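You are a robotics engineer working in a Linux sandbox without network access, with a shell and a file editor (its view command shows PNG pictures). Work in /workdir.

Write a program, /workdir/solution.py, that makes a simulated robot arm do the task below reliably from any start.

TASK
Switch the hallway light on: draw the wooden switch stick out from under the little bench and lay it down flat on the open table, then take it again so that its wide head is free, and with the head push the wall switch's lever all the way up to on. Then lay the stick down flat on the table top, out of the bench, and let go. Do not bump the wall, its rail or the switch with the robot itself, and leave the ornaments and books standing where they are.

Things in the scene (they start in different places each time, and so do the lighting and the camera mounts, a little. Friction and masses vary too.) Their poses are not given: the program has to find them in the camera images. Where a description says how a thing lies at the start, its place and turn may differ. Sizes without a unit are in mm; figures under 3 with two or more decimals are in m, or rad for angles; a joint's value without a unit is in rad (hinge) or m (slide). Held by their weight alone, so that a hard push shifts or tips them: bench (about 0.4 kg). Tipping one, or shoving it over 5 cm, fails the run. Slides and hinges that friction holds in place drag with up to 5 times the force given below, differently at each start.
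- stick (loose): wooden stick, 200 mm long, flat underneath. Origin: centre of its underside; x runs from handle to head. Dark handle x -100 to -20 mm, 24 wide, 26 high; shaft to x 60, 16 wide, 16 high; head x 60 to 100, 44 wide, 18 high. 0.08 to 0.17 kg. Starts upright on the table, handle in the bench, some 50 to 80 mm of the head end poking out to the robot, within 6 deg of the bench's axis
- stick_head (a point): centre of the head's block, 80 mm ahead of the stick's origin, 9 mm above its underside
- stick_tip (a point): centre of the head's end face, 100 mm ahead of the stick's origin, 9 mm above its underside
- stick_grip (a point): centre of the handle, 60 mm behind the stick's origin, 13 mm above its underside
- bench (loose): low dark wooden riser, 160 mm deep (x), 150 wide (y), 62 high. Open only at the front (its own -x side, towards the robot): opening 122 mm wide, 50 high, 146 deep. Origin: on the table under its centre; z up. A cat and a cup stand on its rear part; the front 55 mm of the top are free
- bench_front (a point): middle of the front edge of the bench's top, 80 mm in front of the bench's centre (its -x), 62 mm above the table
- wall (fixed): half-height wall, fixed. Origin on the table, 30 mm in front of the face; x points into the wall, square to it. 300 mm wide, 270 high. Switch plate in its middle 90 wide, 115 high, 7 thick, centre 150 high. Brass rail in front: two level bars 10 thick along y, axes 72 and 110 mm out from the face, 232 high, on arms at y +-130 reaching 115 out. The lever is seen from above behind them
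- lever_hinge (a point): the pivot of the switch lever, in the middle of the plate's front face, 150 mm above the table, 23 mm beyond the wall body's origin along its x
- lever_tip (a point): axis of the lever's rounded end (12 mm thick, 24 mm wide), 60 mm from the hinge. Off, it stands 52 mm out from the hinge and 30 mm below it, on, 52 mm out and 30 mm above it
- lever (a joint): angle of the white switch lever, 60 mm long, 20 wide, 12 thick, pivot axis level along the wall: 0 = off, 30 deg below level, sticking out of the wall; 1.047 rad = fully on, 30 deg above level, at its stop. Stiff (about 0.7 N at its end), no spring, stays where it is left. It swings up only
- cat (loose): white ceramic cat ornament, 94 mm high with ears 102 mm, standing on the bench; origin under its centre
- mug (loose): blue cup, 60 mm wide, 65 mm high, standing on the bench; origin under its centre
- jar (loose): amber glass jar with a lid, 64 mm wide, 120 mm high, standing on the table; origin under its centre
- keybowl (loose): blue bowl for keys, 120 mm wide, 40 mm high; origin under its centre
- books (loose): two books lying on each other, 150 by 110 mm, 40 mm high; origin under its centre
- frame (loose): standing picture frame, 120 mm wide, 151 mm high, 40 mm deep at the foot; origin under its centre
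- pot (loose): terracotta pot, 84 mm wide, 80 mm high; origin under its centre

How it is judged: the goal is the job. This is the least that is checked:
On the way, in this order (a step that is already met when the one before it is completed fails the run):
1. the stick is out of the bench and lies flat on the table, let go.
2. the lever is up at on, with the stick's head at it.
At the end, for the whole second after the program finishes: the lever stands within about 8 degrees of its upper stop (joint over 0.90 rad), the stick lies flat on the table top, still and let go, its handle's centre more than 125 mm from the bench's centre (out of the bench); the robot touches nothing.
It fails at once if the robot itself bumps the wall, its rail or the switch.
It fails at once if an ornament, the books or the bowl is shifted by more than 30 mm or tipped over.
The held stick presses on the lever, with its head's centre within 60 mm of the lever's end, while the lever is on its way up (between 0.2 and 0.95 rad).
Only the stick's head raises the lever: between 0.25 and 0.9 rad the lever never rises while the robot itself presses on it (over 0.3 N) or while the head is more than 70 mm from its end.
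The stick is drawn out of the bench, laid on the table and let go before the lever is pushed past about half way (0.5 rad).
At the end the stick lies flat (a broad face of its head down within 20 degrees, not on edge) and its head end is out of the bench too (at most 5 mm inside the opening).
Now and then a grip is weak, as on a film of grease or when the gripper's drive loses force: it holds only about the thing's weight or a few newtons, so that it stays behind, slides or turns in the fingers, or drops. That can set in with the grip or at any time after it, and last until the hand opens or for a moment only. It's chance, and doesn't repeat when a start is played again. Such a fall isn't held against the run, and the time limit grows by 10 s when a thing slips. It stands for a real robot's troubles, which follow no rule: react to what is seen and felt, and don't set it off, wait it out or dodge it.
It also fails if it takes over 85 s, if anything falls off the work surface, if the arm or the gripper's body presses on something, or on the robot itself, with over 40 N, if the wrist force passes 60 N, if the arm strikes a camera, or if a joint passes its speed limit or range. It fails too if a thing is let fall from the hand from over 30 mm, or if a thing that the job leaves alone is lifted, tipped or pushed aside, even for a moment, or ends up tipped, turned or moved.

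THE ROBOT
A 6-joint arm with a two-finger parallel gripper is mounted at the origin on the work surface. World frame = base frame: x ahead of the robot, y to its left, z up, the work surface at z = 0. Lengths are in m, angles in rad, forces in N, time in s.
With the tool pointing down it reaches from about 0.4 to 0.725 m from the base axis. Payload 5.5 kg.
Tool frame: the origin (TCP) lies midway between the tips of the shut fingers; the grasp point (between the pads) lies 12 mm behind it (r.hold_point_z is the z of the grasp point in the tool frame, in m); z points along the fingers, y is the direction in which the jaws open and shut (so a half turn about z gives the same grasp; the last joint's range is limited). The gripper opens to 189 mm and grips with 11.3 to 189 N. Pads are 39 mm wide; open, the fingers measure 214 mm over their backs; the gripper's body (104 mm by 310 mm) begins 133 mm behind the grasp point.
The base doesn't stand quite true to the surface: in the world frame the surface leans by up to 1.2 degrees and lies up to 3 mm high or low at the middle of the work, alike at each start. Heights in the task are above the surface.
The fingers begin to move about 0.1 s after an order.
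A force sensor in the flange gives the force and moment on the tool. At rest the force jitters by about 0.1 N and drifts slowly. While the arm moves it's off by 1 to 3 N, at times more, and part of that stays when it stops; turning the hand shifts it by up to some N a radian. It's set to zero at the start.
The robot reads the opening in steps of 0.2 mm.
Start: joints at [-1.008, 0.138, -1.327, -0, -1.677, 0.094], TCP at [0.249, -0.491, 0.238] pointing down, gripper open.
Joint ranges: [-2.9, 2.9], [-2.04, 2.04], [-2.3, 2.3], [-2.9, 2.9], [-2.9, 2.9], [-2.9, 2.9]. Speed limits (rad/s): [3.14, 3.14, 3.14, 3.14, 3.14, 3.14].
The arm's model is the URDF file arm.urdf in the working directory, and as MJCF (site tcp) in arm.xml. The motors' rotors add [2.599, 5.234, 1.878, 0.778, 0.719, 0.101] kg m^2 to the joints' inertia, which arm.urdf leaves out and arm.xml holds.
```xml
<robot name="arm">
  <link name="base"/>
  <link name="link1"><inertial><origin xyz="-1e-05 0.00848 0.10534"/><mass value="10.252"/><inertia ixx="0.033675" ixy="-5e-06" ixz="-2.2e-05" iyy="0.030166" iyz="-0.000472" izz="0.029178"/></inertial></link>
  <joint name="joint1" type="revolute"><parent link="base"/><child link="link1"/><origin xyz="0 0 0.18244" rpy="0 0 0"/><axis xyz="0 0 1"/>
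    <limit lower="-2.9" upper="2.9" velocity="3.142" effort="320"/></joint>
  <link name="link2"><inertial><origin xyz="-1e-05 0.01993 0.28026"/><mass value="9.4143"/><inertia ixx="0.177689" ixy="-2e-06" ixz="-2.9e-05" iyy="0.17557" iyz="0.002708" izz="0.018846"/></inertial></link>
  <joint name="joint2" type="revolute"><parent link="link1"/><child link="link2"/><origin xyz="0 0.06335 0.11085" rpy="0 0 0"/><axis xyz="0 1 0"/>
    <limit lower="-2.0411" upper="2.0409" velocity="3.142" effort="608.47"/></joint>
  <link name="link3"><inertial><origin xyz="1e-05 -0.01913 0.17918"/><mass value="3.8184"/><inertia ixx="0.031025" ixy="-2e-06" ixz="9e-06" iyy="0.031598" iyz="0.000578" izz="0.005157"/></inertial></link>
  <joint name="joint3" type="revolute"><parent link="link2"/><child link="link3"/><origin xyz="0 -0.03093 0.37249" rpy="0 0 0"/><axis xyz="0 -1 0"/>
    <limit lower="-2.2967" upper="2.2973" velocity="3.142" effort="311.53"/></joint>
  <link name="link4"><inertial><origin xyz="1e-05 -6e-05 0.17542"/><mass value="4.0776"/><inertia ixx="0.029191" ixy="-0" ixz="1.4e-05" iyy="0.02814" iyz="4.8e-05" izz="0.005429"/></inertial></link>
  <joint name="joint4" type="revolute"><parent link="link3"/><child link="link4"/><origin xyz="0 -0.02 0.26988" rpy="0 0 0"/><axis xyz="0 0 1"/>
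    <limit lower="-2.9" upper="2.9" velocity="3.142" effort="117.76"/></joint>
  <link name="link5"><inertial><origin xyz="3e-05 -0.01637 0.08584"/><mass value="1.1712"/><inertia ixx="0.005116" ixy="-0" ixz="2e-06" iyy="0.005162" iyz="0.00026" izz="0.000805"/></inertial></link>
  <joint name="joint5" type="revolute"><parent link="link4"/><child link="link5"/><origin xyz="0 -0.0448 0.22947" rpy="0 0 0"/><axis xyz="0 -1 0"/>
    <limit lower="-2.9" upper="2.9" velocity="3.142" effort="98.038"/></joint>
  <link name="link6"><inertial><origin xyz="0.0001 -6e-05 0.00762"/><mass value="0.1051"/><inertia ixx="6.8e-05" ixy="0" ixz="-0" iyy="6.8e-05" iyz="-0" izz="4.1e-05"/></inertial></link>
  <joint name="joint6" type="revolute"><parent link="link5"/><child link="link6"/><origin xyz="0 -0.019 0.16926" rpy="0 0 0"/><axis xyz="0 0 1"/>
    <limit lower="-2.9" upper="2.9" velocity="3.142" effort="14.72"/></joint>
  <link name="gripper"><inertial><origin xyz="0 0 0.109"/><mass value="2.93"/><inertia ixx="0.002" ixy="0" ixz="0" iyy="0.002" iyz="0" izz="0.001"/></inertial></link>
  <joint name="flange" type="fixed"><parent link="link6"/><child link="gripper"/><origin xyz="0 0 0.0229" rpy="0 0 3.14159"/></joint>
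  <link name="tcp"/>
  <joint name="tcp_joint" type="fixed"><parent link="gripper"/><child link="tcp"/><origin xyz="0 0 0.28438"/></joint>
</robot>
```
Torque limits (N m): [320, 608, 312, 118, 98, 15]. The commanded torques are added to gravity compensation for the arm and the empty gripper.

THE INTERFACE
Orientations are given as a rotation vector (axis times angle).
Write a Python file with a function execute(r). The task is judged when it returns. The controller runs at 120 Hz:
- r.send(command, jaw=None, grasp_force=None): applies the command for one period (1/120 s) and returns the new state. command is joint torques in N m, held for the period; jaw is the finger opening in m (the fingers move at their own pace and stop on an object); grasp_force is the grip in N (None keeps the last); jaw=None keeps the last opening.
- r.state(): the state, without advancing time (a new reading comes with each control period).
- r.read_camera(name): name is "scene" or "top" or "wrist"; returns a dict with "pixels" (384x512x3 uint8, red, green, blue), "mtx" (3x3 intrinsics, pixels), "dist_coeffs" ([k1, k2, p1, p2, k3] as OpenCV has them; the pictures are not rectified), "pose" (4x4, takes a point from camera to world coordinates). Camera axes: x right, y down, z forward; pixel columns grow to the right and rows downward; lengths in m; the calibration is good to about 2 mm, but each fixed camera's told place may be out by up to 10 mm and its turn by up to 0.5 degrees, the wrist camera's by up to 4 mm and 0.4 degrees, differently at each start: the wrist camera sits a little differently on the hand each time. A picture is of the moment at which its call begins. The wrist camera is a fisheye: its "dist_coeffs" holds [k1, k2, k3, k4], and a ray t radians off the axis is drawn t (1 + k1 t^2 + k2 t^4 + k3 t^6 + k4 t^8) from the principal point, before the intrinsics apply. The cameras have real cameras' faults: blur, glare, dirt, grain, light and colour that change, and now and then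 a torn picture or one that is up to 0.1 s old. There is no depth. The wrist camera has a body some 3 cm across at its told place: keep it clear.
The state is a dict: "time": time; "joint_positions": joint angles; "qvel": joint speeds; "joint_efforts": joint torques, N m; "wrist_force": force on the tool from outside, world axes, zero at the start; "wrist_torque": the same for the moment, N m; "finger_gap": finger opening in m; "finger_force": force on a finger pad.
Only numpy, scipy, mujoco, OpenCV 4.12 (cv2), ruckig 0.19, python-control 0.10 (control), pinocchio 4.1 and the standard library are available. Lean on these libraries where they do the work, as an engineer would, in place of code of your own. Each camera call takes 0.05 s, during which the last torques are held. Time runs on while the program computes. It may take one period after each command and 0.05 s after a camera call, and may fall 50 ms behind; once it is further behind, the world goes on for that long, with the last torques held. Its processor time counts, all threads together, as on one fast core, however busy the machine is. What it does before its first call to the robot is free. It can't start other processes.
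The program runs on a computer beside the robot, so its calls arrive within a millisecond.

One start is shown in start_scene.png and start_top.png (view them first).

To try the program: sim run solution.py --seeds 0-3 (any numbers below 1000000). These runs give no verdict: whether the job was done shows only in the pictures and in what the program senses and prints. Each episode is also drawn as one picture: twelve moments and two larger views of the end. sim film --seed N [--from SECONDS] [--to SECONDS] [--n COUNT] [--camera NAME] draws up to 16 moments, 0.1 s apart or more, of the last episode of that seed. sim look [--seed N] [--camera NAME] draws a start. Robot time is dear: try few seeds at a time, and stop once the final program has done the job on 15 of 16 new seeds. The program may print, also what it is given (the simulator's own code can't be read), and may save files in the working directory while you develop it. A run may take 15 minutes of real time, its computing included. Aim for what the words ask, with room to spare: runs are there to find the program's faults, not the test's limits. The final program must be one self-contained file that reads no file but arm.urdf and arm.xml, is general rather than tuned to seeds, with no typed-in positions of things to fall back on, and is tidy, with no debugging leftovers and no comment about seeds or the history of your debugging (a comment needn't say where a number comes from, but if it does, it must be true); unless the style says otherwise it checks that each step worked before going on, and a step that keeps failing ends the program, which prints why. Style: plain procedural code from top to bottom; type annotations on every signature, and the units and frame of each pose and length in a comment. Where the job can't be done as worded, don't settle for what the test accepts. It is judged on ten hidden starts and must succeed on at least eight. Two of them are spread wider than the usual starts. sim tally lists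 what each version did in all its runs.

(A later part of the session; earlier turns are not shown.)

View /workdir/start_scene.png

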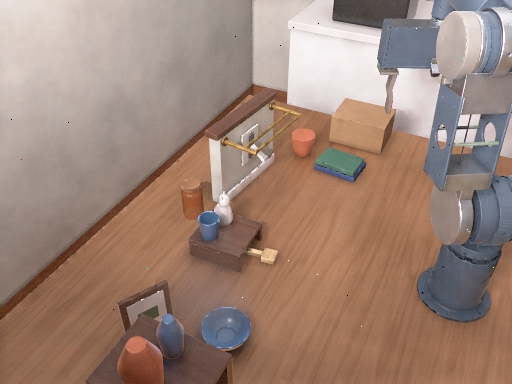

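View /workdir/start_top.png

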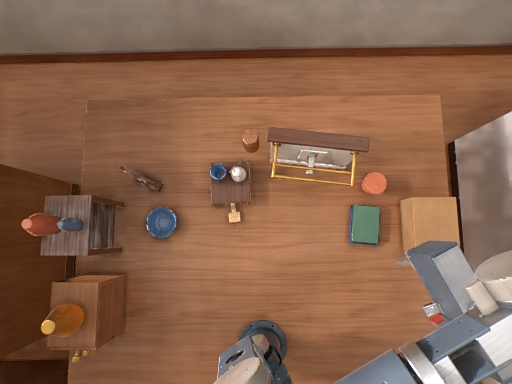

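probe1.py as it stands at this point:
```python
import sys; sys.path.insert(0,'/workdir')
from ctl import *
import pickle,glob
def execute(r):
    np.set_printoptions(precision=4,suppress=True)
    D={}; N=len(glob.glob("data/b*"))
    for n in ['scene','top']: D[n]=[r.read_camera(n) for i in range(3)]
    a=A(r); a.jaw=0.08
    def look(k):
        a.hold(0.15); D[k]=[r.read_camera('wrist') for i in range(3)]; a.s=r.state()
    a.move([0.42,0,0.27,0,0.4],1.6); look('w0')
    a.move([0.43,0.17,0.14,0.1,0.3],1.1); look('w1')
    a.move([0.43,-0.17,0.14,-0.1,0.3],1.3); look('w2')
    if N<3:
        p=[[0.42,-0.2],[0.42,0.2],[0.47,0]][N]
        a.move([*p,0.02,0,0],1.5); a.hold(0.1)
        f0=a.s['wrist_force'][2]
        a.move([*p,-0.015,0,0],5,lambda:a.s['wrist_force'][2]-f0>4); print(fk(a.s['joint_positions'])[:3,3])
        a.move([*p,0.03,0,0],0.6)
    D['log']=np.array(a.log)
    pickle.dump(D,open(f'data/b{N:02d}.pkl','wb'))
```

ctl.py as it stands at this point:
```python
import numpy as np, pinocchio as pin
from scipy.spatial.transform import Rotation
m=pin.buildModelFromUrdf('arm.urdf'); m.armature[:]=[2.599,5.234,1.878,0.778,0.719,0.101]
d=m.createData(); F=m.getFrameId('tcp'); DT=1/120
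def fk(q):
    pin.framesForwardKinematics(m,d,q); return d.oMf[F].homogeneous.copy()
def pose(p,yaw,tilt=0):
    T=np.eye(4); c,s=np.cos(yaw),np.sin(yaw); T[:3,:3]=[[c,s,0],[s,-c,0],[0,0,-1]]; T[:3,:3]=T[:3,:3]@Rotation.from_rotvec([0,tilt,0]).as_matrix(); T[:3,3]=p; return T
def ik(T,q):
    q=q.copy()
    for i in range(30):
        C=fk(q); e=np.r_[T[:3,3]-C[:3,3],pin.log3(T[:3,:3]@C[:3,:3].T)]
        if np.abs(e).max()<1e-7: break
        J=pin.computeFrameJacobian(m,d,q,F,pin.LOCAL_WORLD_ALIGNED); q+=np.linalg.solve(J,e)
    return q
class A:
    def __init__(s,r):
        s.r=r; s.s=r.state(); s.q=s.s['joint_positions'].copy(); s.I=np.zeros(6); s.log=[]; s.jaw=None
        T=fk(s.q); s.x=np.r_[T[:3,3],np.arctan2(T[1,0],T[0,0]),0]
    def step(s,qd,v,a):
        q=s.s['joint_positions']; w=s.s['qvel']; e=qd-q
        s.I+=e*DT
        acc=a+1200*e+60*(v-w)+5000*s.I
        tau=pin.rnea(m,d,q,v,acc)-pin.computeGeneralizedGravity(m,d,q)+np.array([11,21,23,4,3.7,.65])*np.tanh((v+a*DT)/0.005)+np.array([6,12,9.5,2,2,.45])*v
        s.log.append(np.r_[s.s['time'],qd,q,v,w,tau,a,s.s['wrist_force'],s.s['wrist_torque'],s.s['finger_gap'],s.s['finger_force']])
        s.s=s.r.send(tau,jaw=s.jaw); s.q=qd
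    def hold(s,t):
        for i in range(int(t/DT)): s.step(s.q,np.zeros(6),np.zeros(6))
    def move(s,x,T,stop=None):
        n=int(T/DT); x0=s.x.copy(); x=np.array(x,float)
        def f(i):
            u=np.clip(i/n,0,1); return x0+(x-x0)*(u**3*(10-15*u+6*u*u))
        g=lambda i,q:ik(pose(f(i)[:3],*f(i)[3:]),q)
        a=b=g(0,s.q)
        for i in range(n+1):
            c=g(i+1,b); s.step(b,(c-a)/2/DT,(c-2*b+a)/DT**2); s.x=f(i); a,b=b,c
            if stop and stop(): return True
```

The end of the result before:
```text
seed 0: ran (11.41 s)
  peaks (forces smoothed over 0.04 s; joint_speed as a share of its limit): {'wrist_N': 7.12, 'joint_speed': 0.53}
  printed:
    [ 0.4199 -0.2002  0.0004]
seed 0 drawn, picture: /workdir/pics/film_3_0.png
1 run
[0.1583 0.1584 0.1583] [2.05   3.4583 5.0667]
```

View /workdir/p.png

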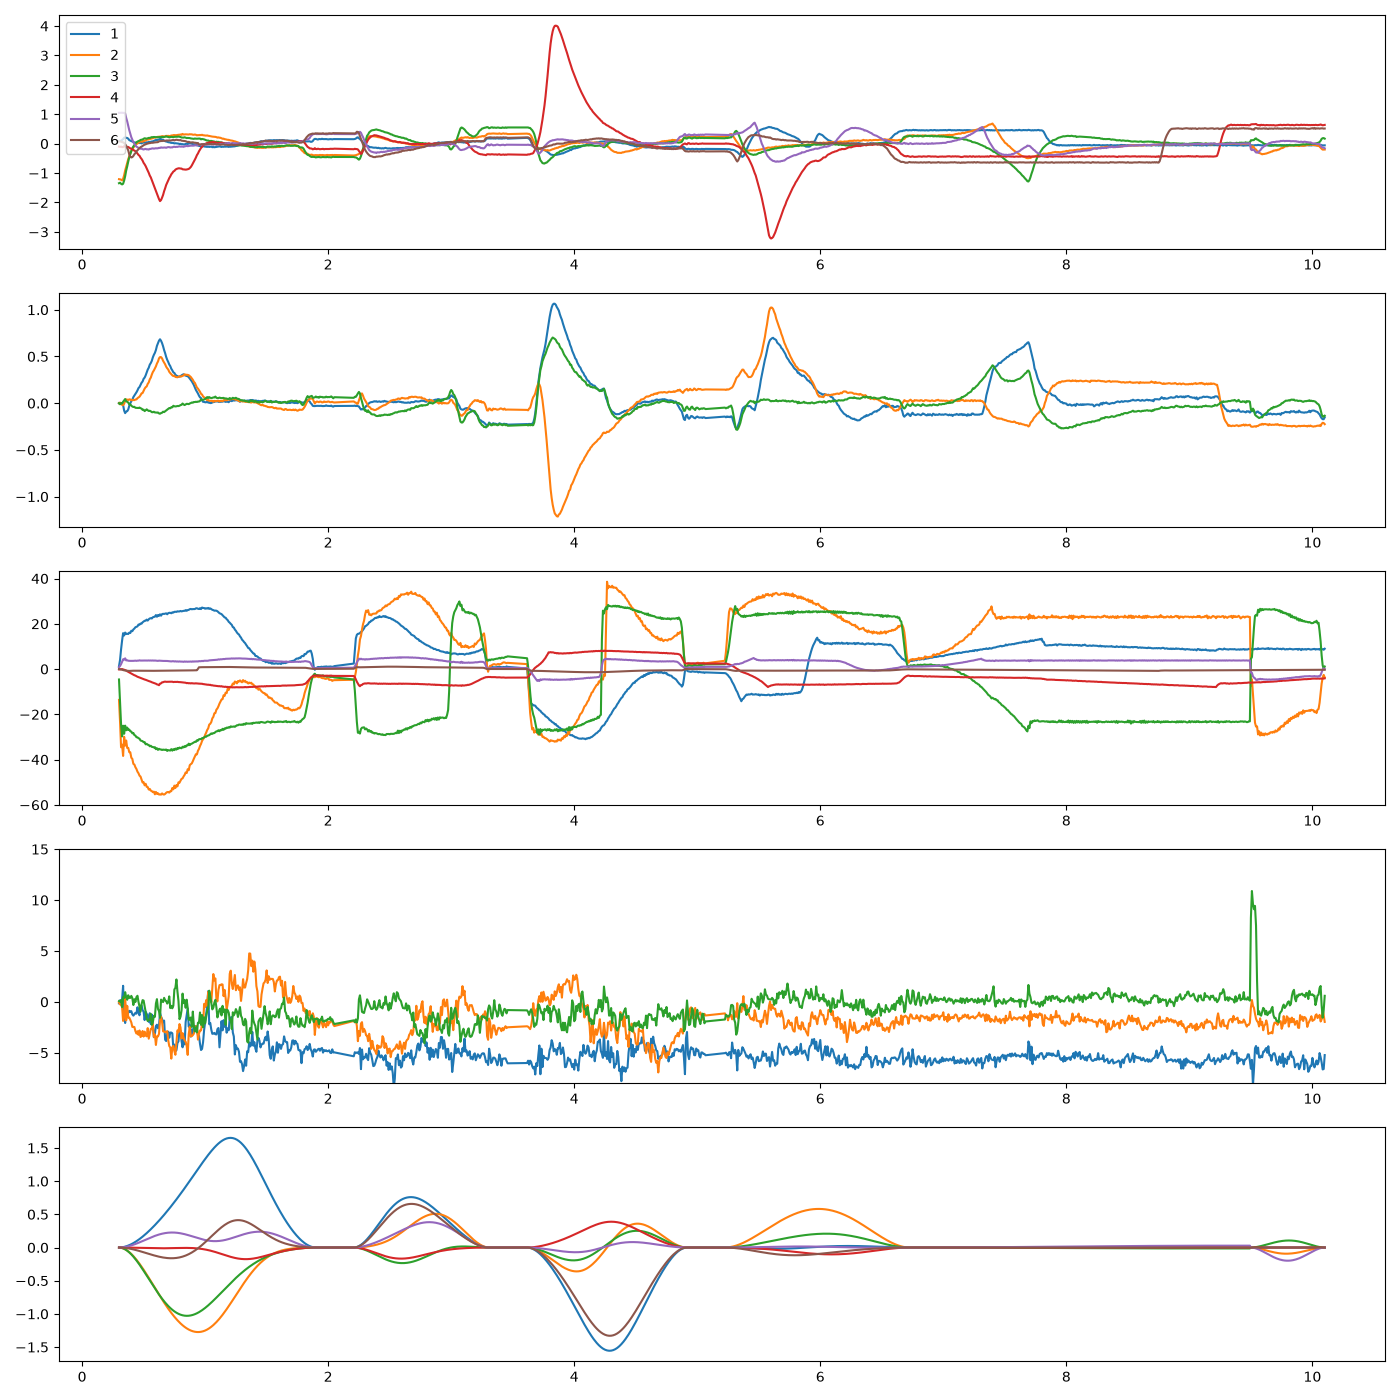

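```bash
cd /workdir; sed -i 's/\[11,21,23,4,3.7,.65\]/[11,21,23,6.3,3.7,.65]/' ctl.py; for s in 1 2 5 6 8 9 11; do sim run probe1.py --seeds $s | grep -v -e drawn -e '1 run' ; done; python3 - <<'E'
import pickle,cv2,numpy as np,glob
F=sorted(glob.glob('data/b*'))
for n,fs in enumerate([F[:4],F[4:]]):
    cv2.imwrite(f'm{n+1}.png',np.vstack([np.hstack([pickle.load(open(f,'rb'))[k][0]['pixels'] for k in ['w0','w1','w2']]) for f in fs])[...,::-1])
for f in F:
    L=pickle.load(open(f,'rb'))['log']; print(np.abs(L[:,1:7]-L[:,7:13]).max(0).round(4), L[:,9].min())
E
```

View /workdir/m1.png

View /workdir/m2.png

```text
seed 1: ran (11.54 s)
  peaks (forces smoothed over 0.04 s; joint_speed as a share of its limit): {'wrist_N': 4.64, 'joint_speed': 0.53}
  printed:
    [ 0.4201  0.1998 -0.0014]
seed 2: ran (11.51 s)
  peaks (forces smoothed over 0.04 s; joint_speed as a share of its limit): {'wrist_N': 8.39, 'joint_speed': 0.53}
  printed:
    [ 0.47    0.0001 -0.001 ]
seed 5: ran (6.53 s)
  peaks (forces smoothed over 0.04 s; joint_speed as a share of its limit): {'wrist_N': 3.75, 'joint_speed': 0.53}
seed 6: ran (6.67 s, 0.14 s of it while the program computed)
  peaks (forces smoothed over 0.04 s; joint_speed as a share of its limit): {'wrist_N': 3.78, 'joint_speed': 0.53}
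seed 8: ran (6.58 s, 0.05 s of it while the program computed)
  peaks (forces smoothed over 0.04 s; joint_speed as a share of its limit): {'wrist_N': 3.75, 'joint_speed': 0.53}
seed 9: ran (6.53 s)
  peaks (forces smoothed over 0.04 s; joint_speed as a share of its limit): {'wrist_N': 3.74, 'joint_speed': 0.53}
seed 11: ran (6.6 s, 0.07 s of it while the program computed)
  peaks (forces smoothed over 0.04 s; joint_speed as a share of its limit): {'wrist_N': 3.76, 'joint_speed': 0.53}
[0.0006 0.0012 0.0014 0.004  0.0011 0.0007] -2.1978697684888715
[0.0002 0.0012 0.0013 0.0012 0.001  0.0004] -2.1978653025690362
[0.0002 0.0012 0.0014 0.0012 0.0015 0.0005] -2.1978453004524536
[0.0002 0.0012 0.0014 0.0012 0.0011 0.0005] -2.19784758632666
[0.0002 0.0012 0.0014 0.0012 0.0011 0.0005] -2.1978531006765065
[0.0002 0.0012 0.0014 0.0012 0.0011 0.0004] -2.1978490440694727
[0.0002 0.0012 0.0014 0.0012 0.001  0.0005] -2.19784972190652
[0.0002 0.0012 0.0014 0.0012 0.001  0.0005] -2.197842538974358
```

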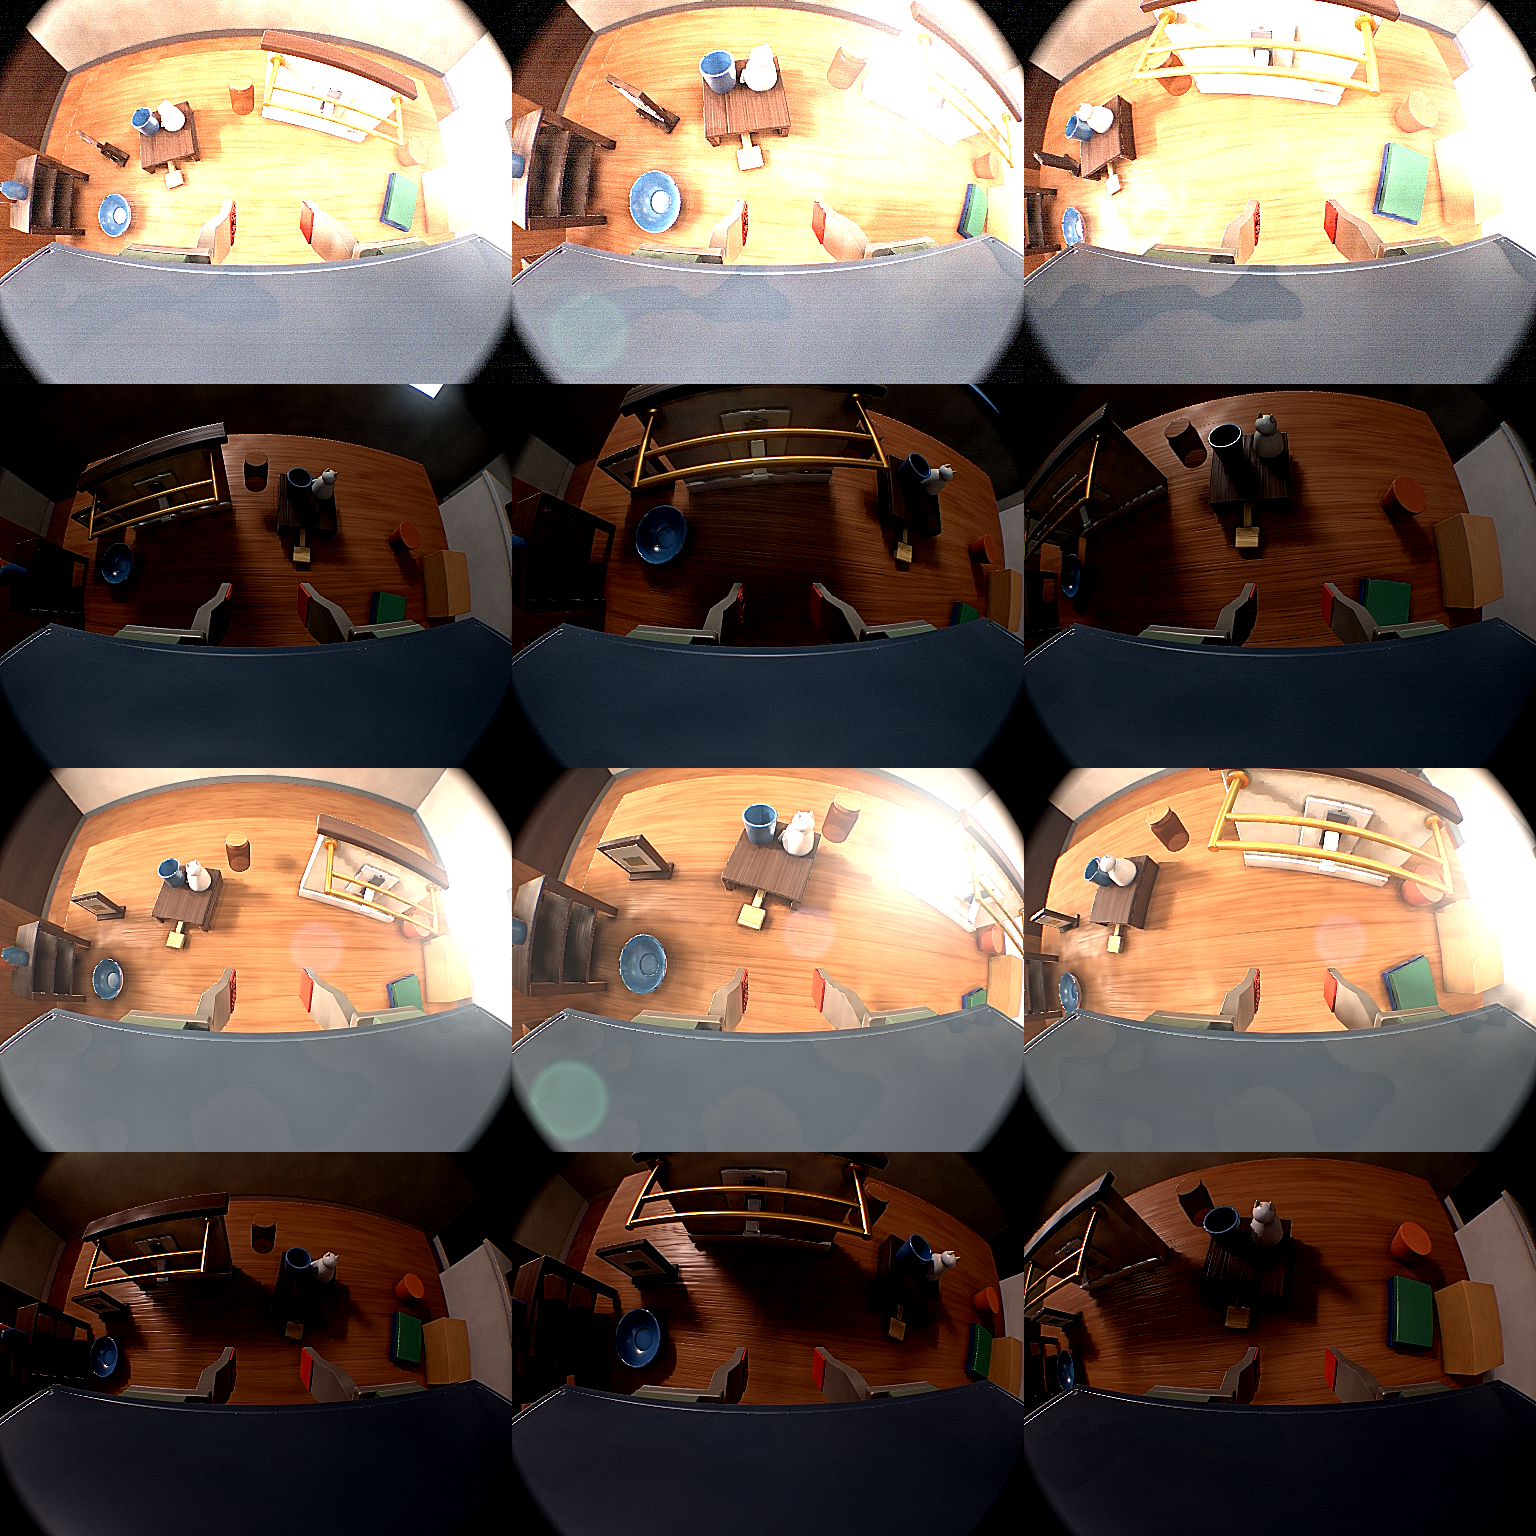

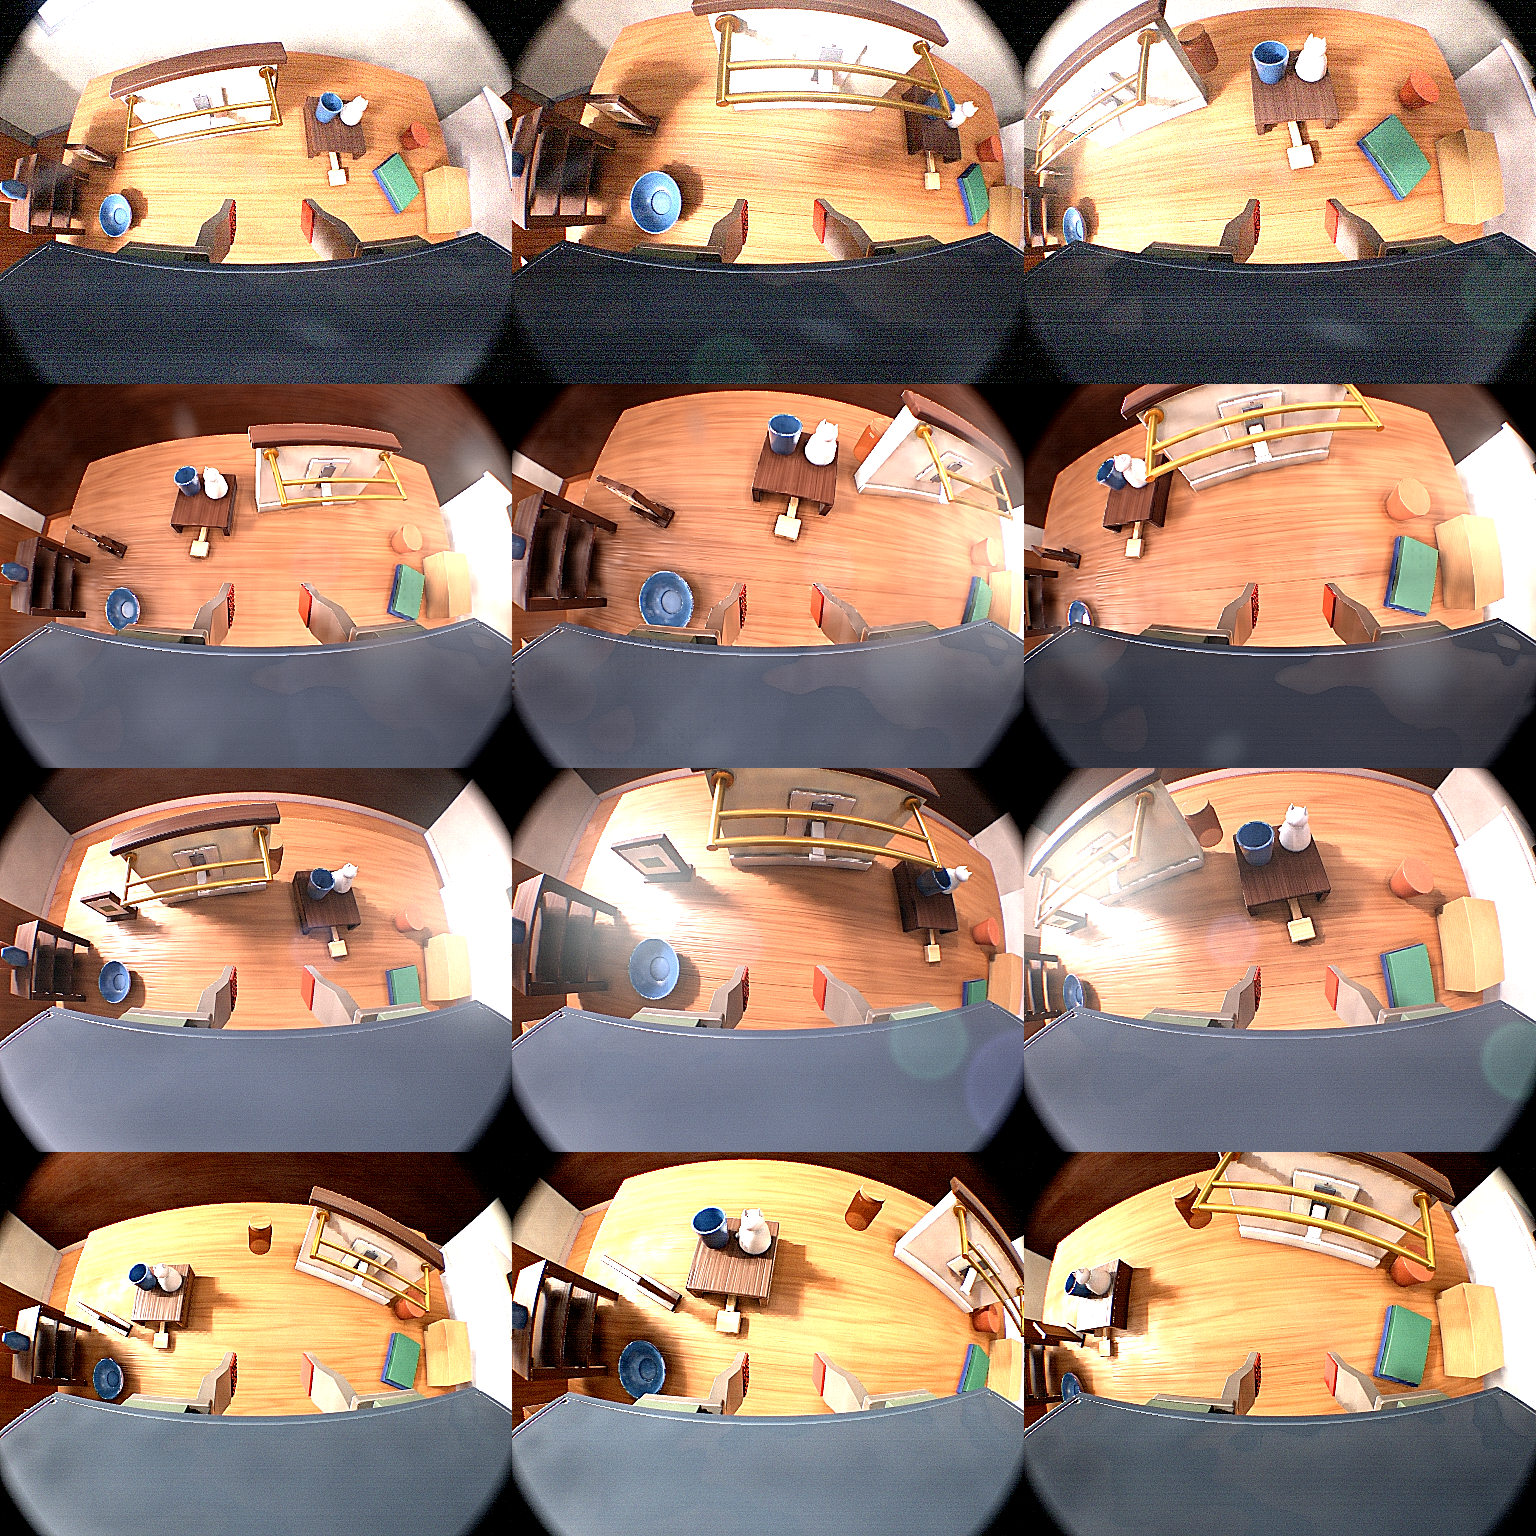

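```bash
cd /workdir; cat > vis.py <<'E'
import numpy as np, cv2
cv2.setNumThreads(1)
def make_view(shots, fisheye):
    img=np.median([s['pixels'] for s in shots],axis=0).astype(np.float32)
    g=cv2.GaussianBlur(np.log(img+12),(0,0),0.8)
    gx=cv2.Sobel(g,cv2.CV_32F,1,0)/8; gy=cv2.Sobel(g,cv2.CV_32F,0,1)/8
    xx,yy,xy=(gx*gx).mean(2),(gy*gy).mean(2),(gx*gy).mean(2)
    mag=np.sqrt(xx+yy)+1e-6
    norm=mag+cv2.GaussianBlur(mag,(0,0),6)*1.5+0.01
    maps=np.dstack([(xx-yy)/mag,2*xy/mag,gx.mean(2),gy.mean(2)])/norm[...,None]
    s=shots[-1]
    return dict(img=img,pose=s['pose'],mtx=s['mtx'],dist=np.ravel(s['dist_coeffs']),fisheye=fisheye,
      maps=[maps,cv2.GaussianBlur(maps,(0,0),1.3)])
def project(v,P):
    T=v['pose'].astype(np.float32); c=(P-T[:3,3])@T[:3,:3]; x,y,z=c[...,0],c[...,1],c[...,2]; k=v['dist'].astype(np.float32); K=v['mtx'].astype(np.float32)
    if v['fisheye']:
        r=np.sqrt(x*x+y*y)+1e-9; t=np.arctan2(r,z); t2=t*t
        s=t*(1+t2*(k[0]+t2*(k[1]+t2*(k[2]+t2*k[3]))))/r; x,y=x*s,y*s
    else:
        x,y=x/z,y/z; r2=x*x+y*y; s=1+r2*(k[0]+r2*(k[1]+r2*k[4]))
        x,y=x*s+2*k[2]*x*y+k[3]*(r2+2*x*x),y*s+k[2]*(r2+2*y*y)+2*k[3]*x*y
    return K[0,0]*x+K[0,2],K[1,1]*y+K[1,2]
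def line(a,b,step,pol=0,rad=0):
    a,b=np.array(a)/1e3,np.array(b)/1e3; L=np.linalg.norm(b-a); n=max(1,round(L*1e3/step)); u=(np.arange(n)+.5)/n
    return np.c_[a+u[:,None]*(b-a),np.tile([*(b-a)/L,pol,rad/1e3],(n,1))]
def chain(xy,z,step,pol=0):
    return np.vstack([line((*a,z),(*b,z),step,pol) for a,b in zip(xy,xy[1:])])
def bar(a,b,step): return np.vstack([line(a,b,step,0,5),line(b,a,step,0,5)])
def poses(p):
    p=np.atleast_2d(p); T=np.zeros((len(p),4,4),np.float32); c,s=np.cos(p[:,2]),np.sin(p[:,2])
    T[:,0,0]=T[:,1,1]=c;T[:,1,0]=s;T[:,0,1]=-s;T[:,2,2]=T[:,3,3]=1;T[:,:2,3]=p[:,:2]
    if p.shape[1]>3: T[:,2,3]=p[:,3]
    return T
def place(v,M,T):
    M=M.astype(np.float32); Rt=T[:,:3,:3].transpose(0,2,1)
    P=M[:,:3]@Rt+T[:,None,:3,3]; t=M[:,3:6]@Rt
    if M[:,7].any():
        n=np.cross(P-v['pose'][:3,3].astype(np.float32),t); P=P+n*(M[:,7]/np.linalg.norm(n,axis=2))[...,None]
    return P,t
def score(v,M,T,lvl,each=False):
    out=[]
    for i in range(0,len(T),500):
        P,t=place(v,M,T[i:i+500]); u,w=project(v,P); u2,w2=project(v,P+0.002*t); du,dw=u2-u,w2-w; L=np.sqrt(du*du+dw*dw)+1e-9; nx,ny=dw/L,-du/L
        m=cv2.remap(v['maps'][lvl],u,w,cv2.INTER_LINEAR)
        r=m[...,0]*(nx*nx-ny*ny)+m[...,1]*2*nx*ny+M[:,6].astype(np.float32)*(m[...,2]*nx+m[...,3]*ny)
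        out.append(r if each else r.mean(1))
    return np.concatenate(out)
def grid(*ax): return np.stack(np.meshgrid(*ax,indexing='ij'),-1).reshape(-1,len(ax))
def refine(vs,M,p,step,f=poses,n=5):
    p=np.array(p,float); step=np.array(step,float)
    for i in range(n):
        c=p+grid(*[[-2,-1,0,1,2] if s else [0] for s in step])*step; s=sum(score(v,M,f(c),int(i==0)) for v in vs)/len(vs); p=c[s.argmax()]; step=step*0.55
    return p,s.max()
def draw(im,v,M,T,col,S):
    P,t=place(v,M,T); u,w=project(v,P)
    for a,b in zip(u[0],w[0]): cv2.circle(im,(int((a+.5)*S),int((b+.5)*S)),1,col,-1)
def WALL(st): return np.vstack([bar((-42,-125,232),(-42,125,232),2*st),bar((-80,-125,232),(-80,125,232),2*st),bar((-75,-130,232),(15,-130,232),st),bar((-75,130,232),(15,130,232),st)])
def BENCH(st): return np.vstack([chain([(40,75),(-80,75),(-80,-75),(40,-75)],62,st,-0.5)])
def HEAD(st,back=40): return np.vstack([chain([(60,-8),(60,-22),(100,-22),(100,22),(60,22),(60,8)],18,st,1),chain([(back,-8),(60,-8)],16,st,1),chain([(60,8),(back,8)],16,st,1)])
E
cat > t1.py <<'E'
from vis import *
import pickle,glob,time,sys
from scipy.ndimage import maximum_filter
np.set_printoptions(precision=3,suppress=True)
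rows=[]
for f in sorted(glob.glob('data/b*')):
    D=pickle.load(open(f,'rb')); V={k:make_view(D[k],k[0]=='w') for k in D if k!='log'}
    ax=np.arange(.5,.86,.008),np.arange(-.45,.45,.01),np.arange(-.6,.61,.1); G=grid(*ax); sh=[len(a) for a in ax]; T=poses(G)
    res={}
    for name,M in [('wall',WALL(30)),('bench',BENCH(20))]:
        t=time.process_time(); tot=0
        for k in ['top','scene','w0']:
            s=score(V[k],M,T,1); i=s.argmax(); far=np.linalg.norm(G[:,:2]-G[i,:2],axis=1)>.03
            print(f,name,k,G[i],s[i].round(2),s[far].max().round(2), *refine([V[k]],M,G[i],[.004,.004,.03]))
            tot=tot+(s if k=='w0' else maximum_filter(s.reshape(sh),(3,3,1)).ravel())
        i=tot.argmax(); far=np.linalg.norm(G[:,:2]-G[i,:2],axis=1)>.03
        k='w1' if G[i,1]>0 else 'w2'
        p,s=refine([V[k]],M,G[i],[.004,.004,.03]); res[name]=(k,p,M)
        print('  ALL',G[i],tot[i].round(2),tot[far].max().round(2),p,s,time.process_time()-t)
    row=[]
    for k in [res['wall'][0],res['bench'][0]]:
        im=cv2.resize((255*(V[k]['img']/255)**.7).astype(np.uint8),None,fx=2,fy=2,interpolation=cv2.INTER_CUBIC)
        for n in res: draw(im,V[k],res[n][2],poses(res[n][1]),(0,255,0),2)
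        row.append(im[:400,130:900])
    rows.append(np.hstack(row))
cv2.imwrite('m1.png',np.vstack(rows[:4])[...,::-1]);cv2.imwrite('m2.png',np.vstack(rows[4:])[...,::-1])
E
OMP_NUM_THREADS=1 OPENBLAS_NUM_THREADS=1 python3 t1.py
```

View /workdir/m1.png

```text
data/b00.pkl wall top [ 0.66 -0.15 -0.2 ] 0.35 0.21 [ 0.659 -0.148 -0.244] 0.45419645
data/b00.pkl wall scene [ 0.636 -0.14  -0.2  ] 0.28 0.18 [ 0.636 -0.143 -0.217] 0.39609164
data/b00.pkl wall w0 [ 0.644 -0.15  -0.2  ] 0.27 0.22 [ 0.646 -0.15  -0.223] 0.36375603
  ALL [ 0.652 -0.15  -0.2  ] 0.86 0.62 [ 0.648 -0.149 -0.24 ] 0.38505176 0.7211291700000001
data/b00.pkl bench top [0.644 0.24  0.2  ] 0.32 0.26 [0.644 0.245 0.241] 0.4730145
data/b00.pkl bench scene [ 0.756 -0.29  -0.2  ] 0.29 0.25 [ 0.754 -0.288 -0.177] 0.47755155
data/b00.pkl bench w0 [ 0.82 -0.11 -0.2 ] 0.27 0.27 [ 0.821 -0.11  -0.209] 0.4334702
  ALL [0.636 0.24  0.2  ] 0.69 0.53 [0.635 0.249 0.253] 0.4186975 0.4187739129999999
data/b01.pkl wall top [0.628 0.23  0.2  ] 0.3 0.25 [0.626 0.227 0.195] 0.44425702
data/b01.pkl wall scene [0.628 0.23  0.2  ] 0.3 0.22 [0.629 0.227 0.221] 0.39588284
data/b01.pkl wall w0 [0.628 0.22  0.2  ] 0.32 0.21 [0.63  0.215 0.174] 0.4162812
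  ALL [0.628 0.22  0.2  ] 0.92 0.58 [0.629 0.214 0.193] 0.39923725 0.7134524390000001
data/b01.pkl bench top [ 0.572 -0.12   0.3  ] 0.36 0.32 [ 0.575 -0.118  0.228] 0.45907974
data/b01.pkl bench scene [ 0.564 -0.06   0.2  ] 0.33 0.31 [ 0.56  -0.053  0.177] 0.42394853
data/b01.pkl bench w0 [ 0.676 -0.12  -0.1  ] 0.35 0.34 [ 0.675 -0.122 -0.079] 0.5555794
  ALL [ 0.676 -0.12  -0.1  ] 0.86 0.84 [ 0.676 -0.126 -0.057] 0.40569472 0.4344523170000003
data/b02.pkl wall top [ 0.628 -0.25  -0.2  ] 0.29 0.21 [ 0.63  -0.246 -0.219] 0.41106084
data/b02.pkl wall scene [ 0.604 -0.22  -0.2  ] 0.27 0.22 [ 0.601 -0.22  -0.249] 0.34154034
data/b02.pkl wall w0 [ 0.62 -0.25 -0.2 ] 0.3 0.2 [ 0.616 -0.247 -0.221] 0.39454523
  ALL [ 0.62 -0.24 -0.2 ] 0.77 0.59 [ 0.615 -0.252 -0.223] 0.407196 0.7227864640000004
data/b02.pkl bench top [ 0.644 -0.36  -0.3  ] 0.25 0.25 [ 0.642 -0.357 -0.233] 0.5246469
data/b02.pkl bench scene [ 0.836 -0.16   0.5  ] 0.32 0.31 [ 0.84  -0.162  0.511] 0.47521335
data/b02.pkl bench w0 [ 0.652  0.19  -0.2  ] 0.3 0.28 [ 0.654  0.187 -0.218] 0.5139089
  ALL [ 0.652  0.19  -0.2  ] 0.59 0.51 [ 0.64   0.194 -0.306] 0.40871707 0.4224492179999997
data/b03.pkl wall top [ 0.644  0.23  -0.   ] 0.3 0.2 [ 0.648  0.23  -0.028] 0.42138797
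data/b03.pkl wall scene [0.644 0.24  0.1  ] 0.29 0.18 [0.648 0.233 0.014] 0.3960246
data/b03.pkl wall w0 [ 0.652  0.23  -0.   ] 0.35 0.22 [0.649 0.222 0.004] 0.41986898
  ALL [ 0.652  0.23  -0.   ] 0.94 0.58 [0.646 0.223 0.003] 0.37874144 0.7210717959999995
data/b03.pkl bench top [ 0.5  -0.45 -0.1 ] 0.42 0.29 [ 0.492 -0.447 -0.179] 0.65917385
data/b03.pkl bench scene [ 0.5  -0.39 -0.1 ] 0.32 0.29 [ 0.484 -0.39  -0.167] 0.57286364
data/b03.pkl bench w0 [ 0.5  -0.42 -0.1 ] 0.38 0.3 [ 0.496 -0.42  -0.153] 0.52935344
  ALL [ 0.5  -0.41 -0.2 ] 0.87 0.72 [ 0.49  -0.423 -0.217] 0.50258577 0.4245331640000005
data/b04.pkl wall top [0.62 0.11 0.1 ] 0.3 0.22 [0.622 0.115 0.144] 0.3916952
data/b04.pkl wall scene [0.636 0.13  0.2  ] 0.28 0.2 [0.635 0.126 0.149] 0.4105766
data/b04.pkl wall w0 [0.62 0.11 0.1 ] 0.3 0.21 [0.623 0.116 0.148] 0.436138
  ALL [0.628 0.11  0.1  ] 0.82 0.58 [0.623 0.117 0.145] 0.4551647 0.7301289249999998
data/b04.pkl bench top [ 0.524 -0.41   0.6  ] 0.36 0.35 [ 0.524 -0.412  0.581] 0.4791271
data/b04.pkl bench scene [ 0.516 -0.34   0.6  ] 0.41 0.31 [ 0.514 -0.342  0.578] 0.50198144
data/b04.pkl bench w0 [ 0.5  -0.42 -0.  ] 0.34 0.3 [ 0.499 -0.415 -0.013] 0.540323
  ALL [ 0.5  -0.41 -0.  ] 0.8 0.72 [ 0.502 -0.42   0.042] 0.46616378 0.46288643200000035
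data/b05.pkl wall top [ 0.668 -0.15   0.2  ] 0.33 0.23 [ 0.673 -0.15   0.163] 0.44297296
data/b05.pkl wall scene [ 0.684 -0.16   0.2  ] 0.25 0.18 [ 0.681 -0.156  0.163] 0.37627745
data/b05.pkl wall w0 [ 0.668 -0.15   0.2  ] 0.31 0.21 [ 0.668 -0.145  0.166] 0.41955256
  ALL [ 0.668 -0.15   0.2  ] 0.88 0.58 [ 0.669 -0.15   0.17 ] 0.39043552 0.7654852079999994
data/b05.pkl bench top [ 0.684  0.14  -0.1  ] 0.38 0.32 [ 0.682  0.139 -0.112] 0.53102887
data/b05.pkl bench scene [0.812 0.02  0.6  ] 0.35 0.31 [0.814 0.011 0.591] 0.5051466
data/b05.pkl bench w0 [ 0.684  0.14  -0.1  ] 0.31 0.28 [ 0.677  0.145 -0.082] 0.5501722
  ALL [ 0.684  0.14  -0.1  ] 0.87 0.7 [ 0.682  0.147 -0.12 ] 0.55482566 0.4302032820000008
data/b06.pkl wall top [0.66 0.13 0.1 ] 0.29 0.18 [0.656 0.141 0.134] 0.40396804
data/b06.pkl wall scene [0.636 0.14  0.1  ] 0.31 0.2 [0.638 0.142 0.104] 0.422797
data/b06.pkl wall w0 [0.652 0.12  0.1  ] 0.29 0.2 [0.646 0.125 0.113] 0.40213633
  ALL [0.644 0.13  0.1  ] 0.85 0.54 [0.646 0.129 0.124] 0.4310337 0.740950934999999
data/b06.pkl bench top [ 0.692 -0.16   0.1  ] 0.3 0.28 [ 0.693 -0.164  0.136] 0.48888
data/b06.pkl bench scene [ 0.58 -0.09  0.2 ] 0.28 0.27 [ 0.582 -0.093  0.175] 0.45277888
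data/b06.pkl bench w0 [0.772 0.32  0.1  ] 0.27 0.27 [0.773 0.321 0.123] 0.46611094
  ALL [ 0.644 -0.17   0.1  ] 0.71 0.65 [ 0.64  -0.178  0.137] 0.61399746 0.43274056500000135
data/b07.pkl wall top [ 0.636 -0.23  -0.3  ] 0.31 0.21 [ 0.636 -0.232 -0.34 ] 0.3807807
data/b07.pkl wall scene [ 0.636 -0.23  -0.4  ] 0.28 0.24 [ 0.637 -0.221 -0.326] 0.38028505
data/b07.pkl wall w0 [ 0.636 -0.23  -0.3  ] 0.32 0.2 [ 0.636 -0.234 -0.327] 0.41039872
  ALL [ 0.636 -0.23  -0.3  ] 0.91 0.61 [ 0.636 -0.233 -0.327] 0.44280782 0.7616032439999998
data/b07.pkl bench top [0.612 0.19  0.6  ] 0.26 0.23 [0.614 0.192 0.618] 0.33039188
data/b07.pkl bench scene [0.804 0.06  0.6  ] 0.36 0.3 [0.806 0.056 0.595] 0.51220953
data/b07.pkl bench w0 [ 0.756 -0.24  -0.3  ] 0.29 0.28 [ 0.758 -0.239 -0.333] 0.5040348
  ALL [ 0.684  0.24  -0.4  ] 0.55 0.54 [ 0.681  0.245 -0.419] 0.20883231 0.4221054009999996
```

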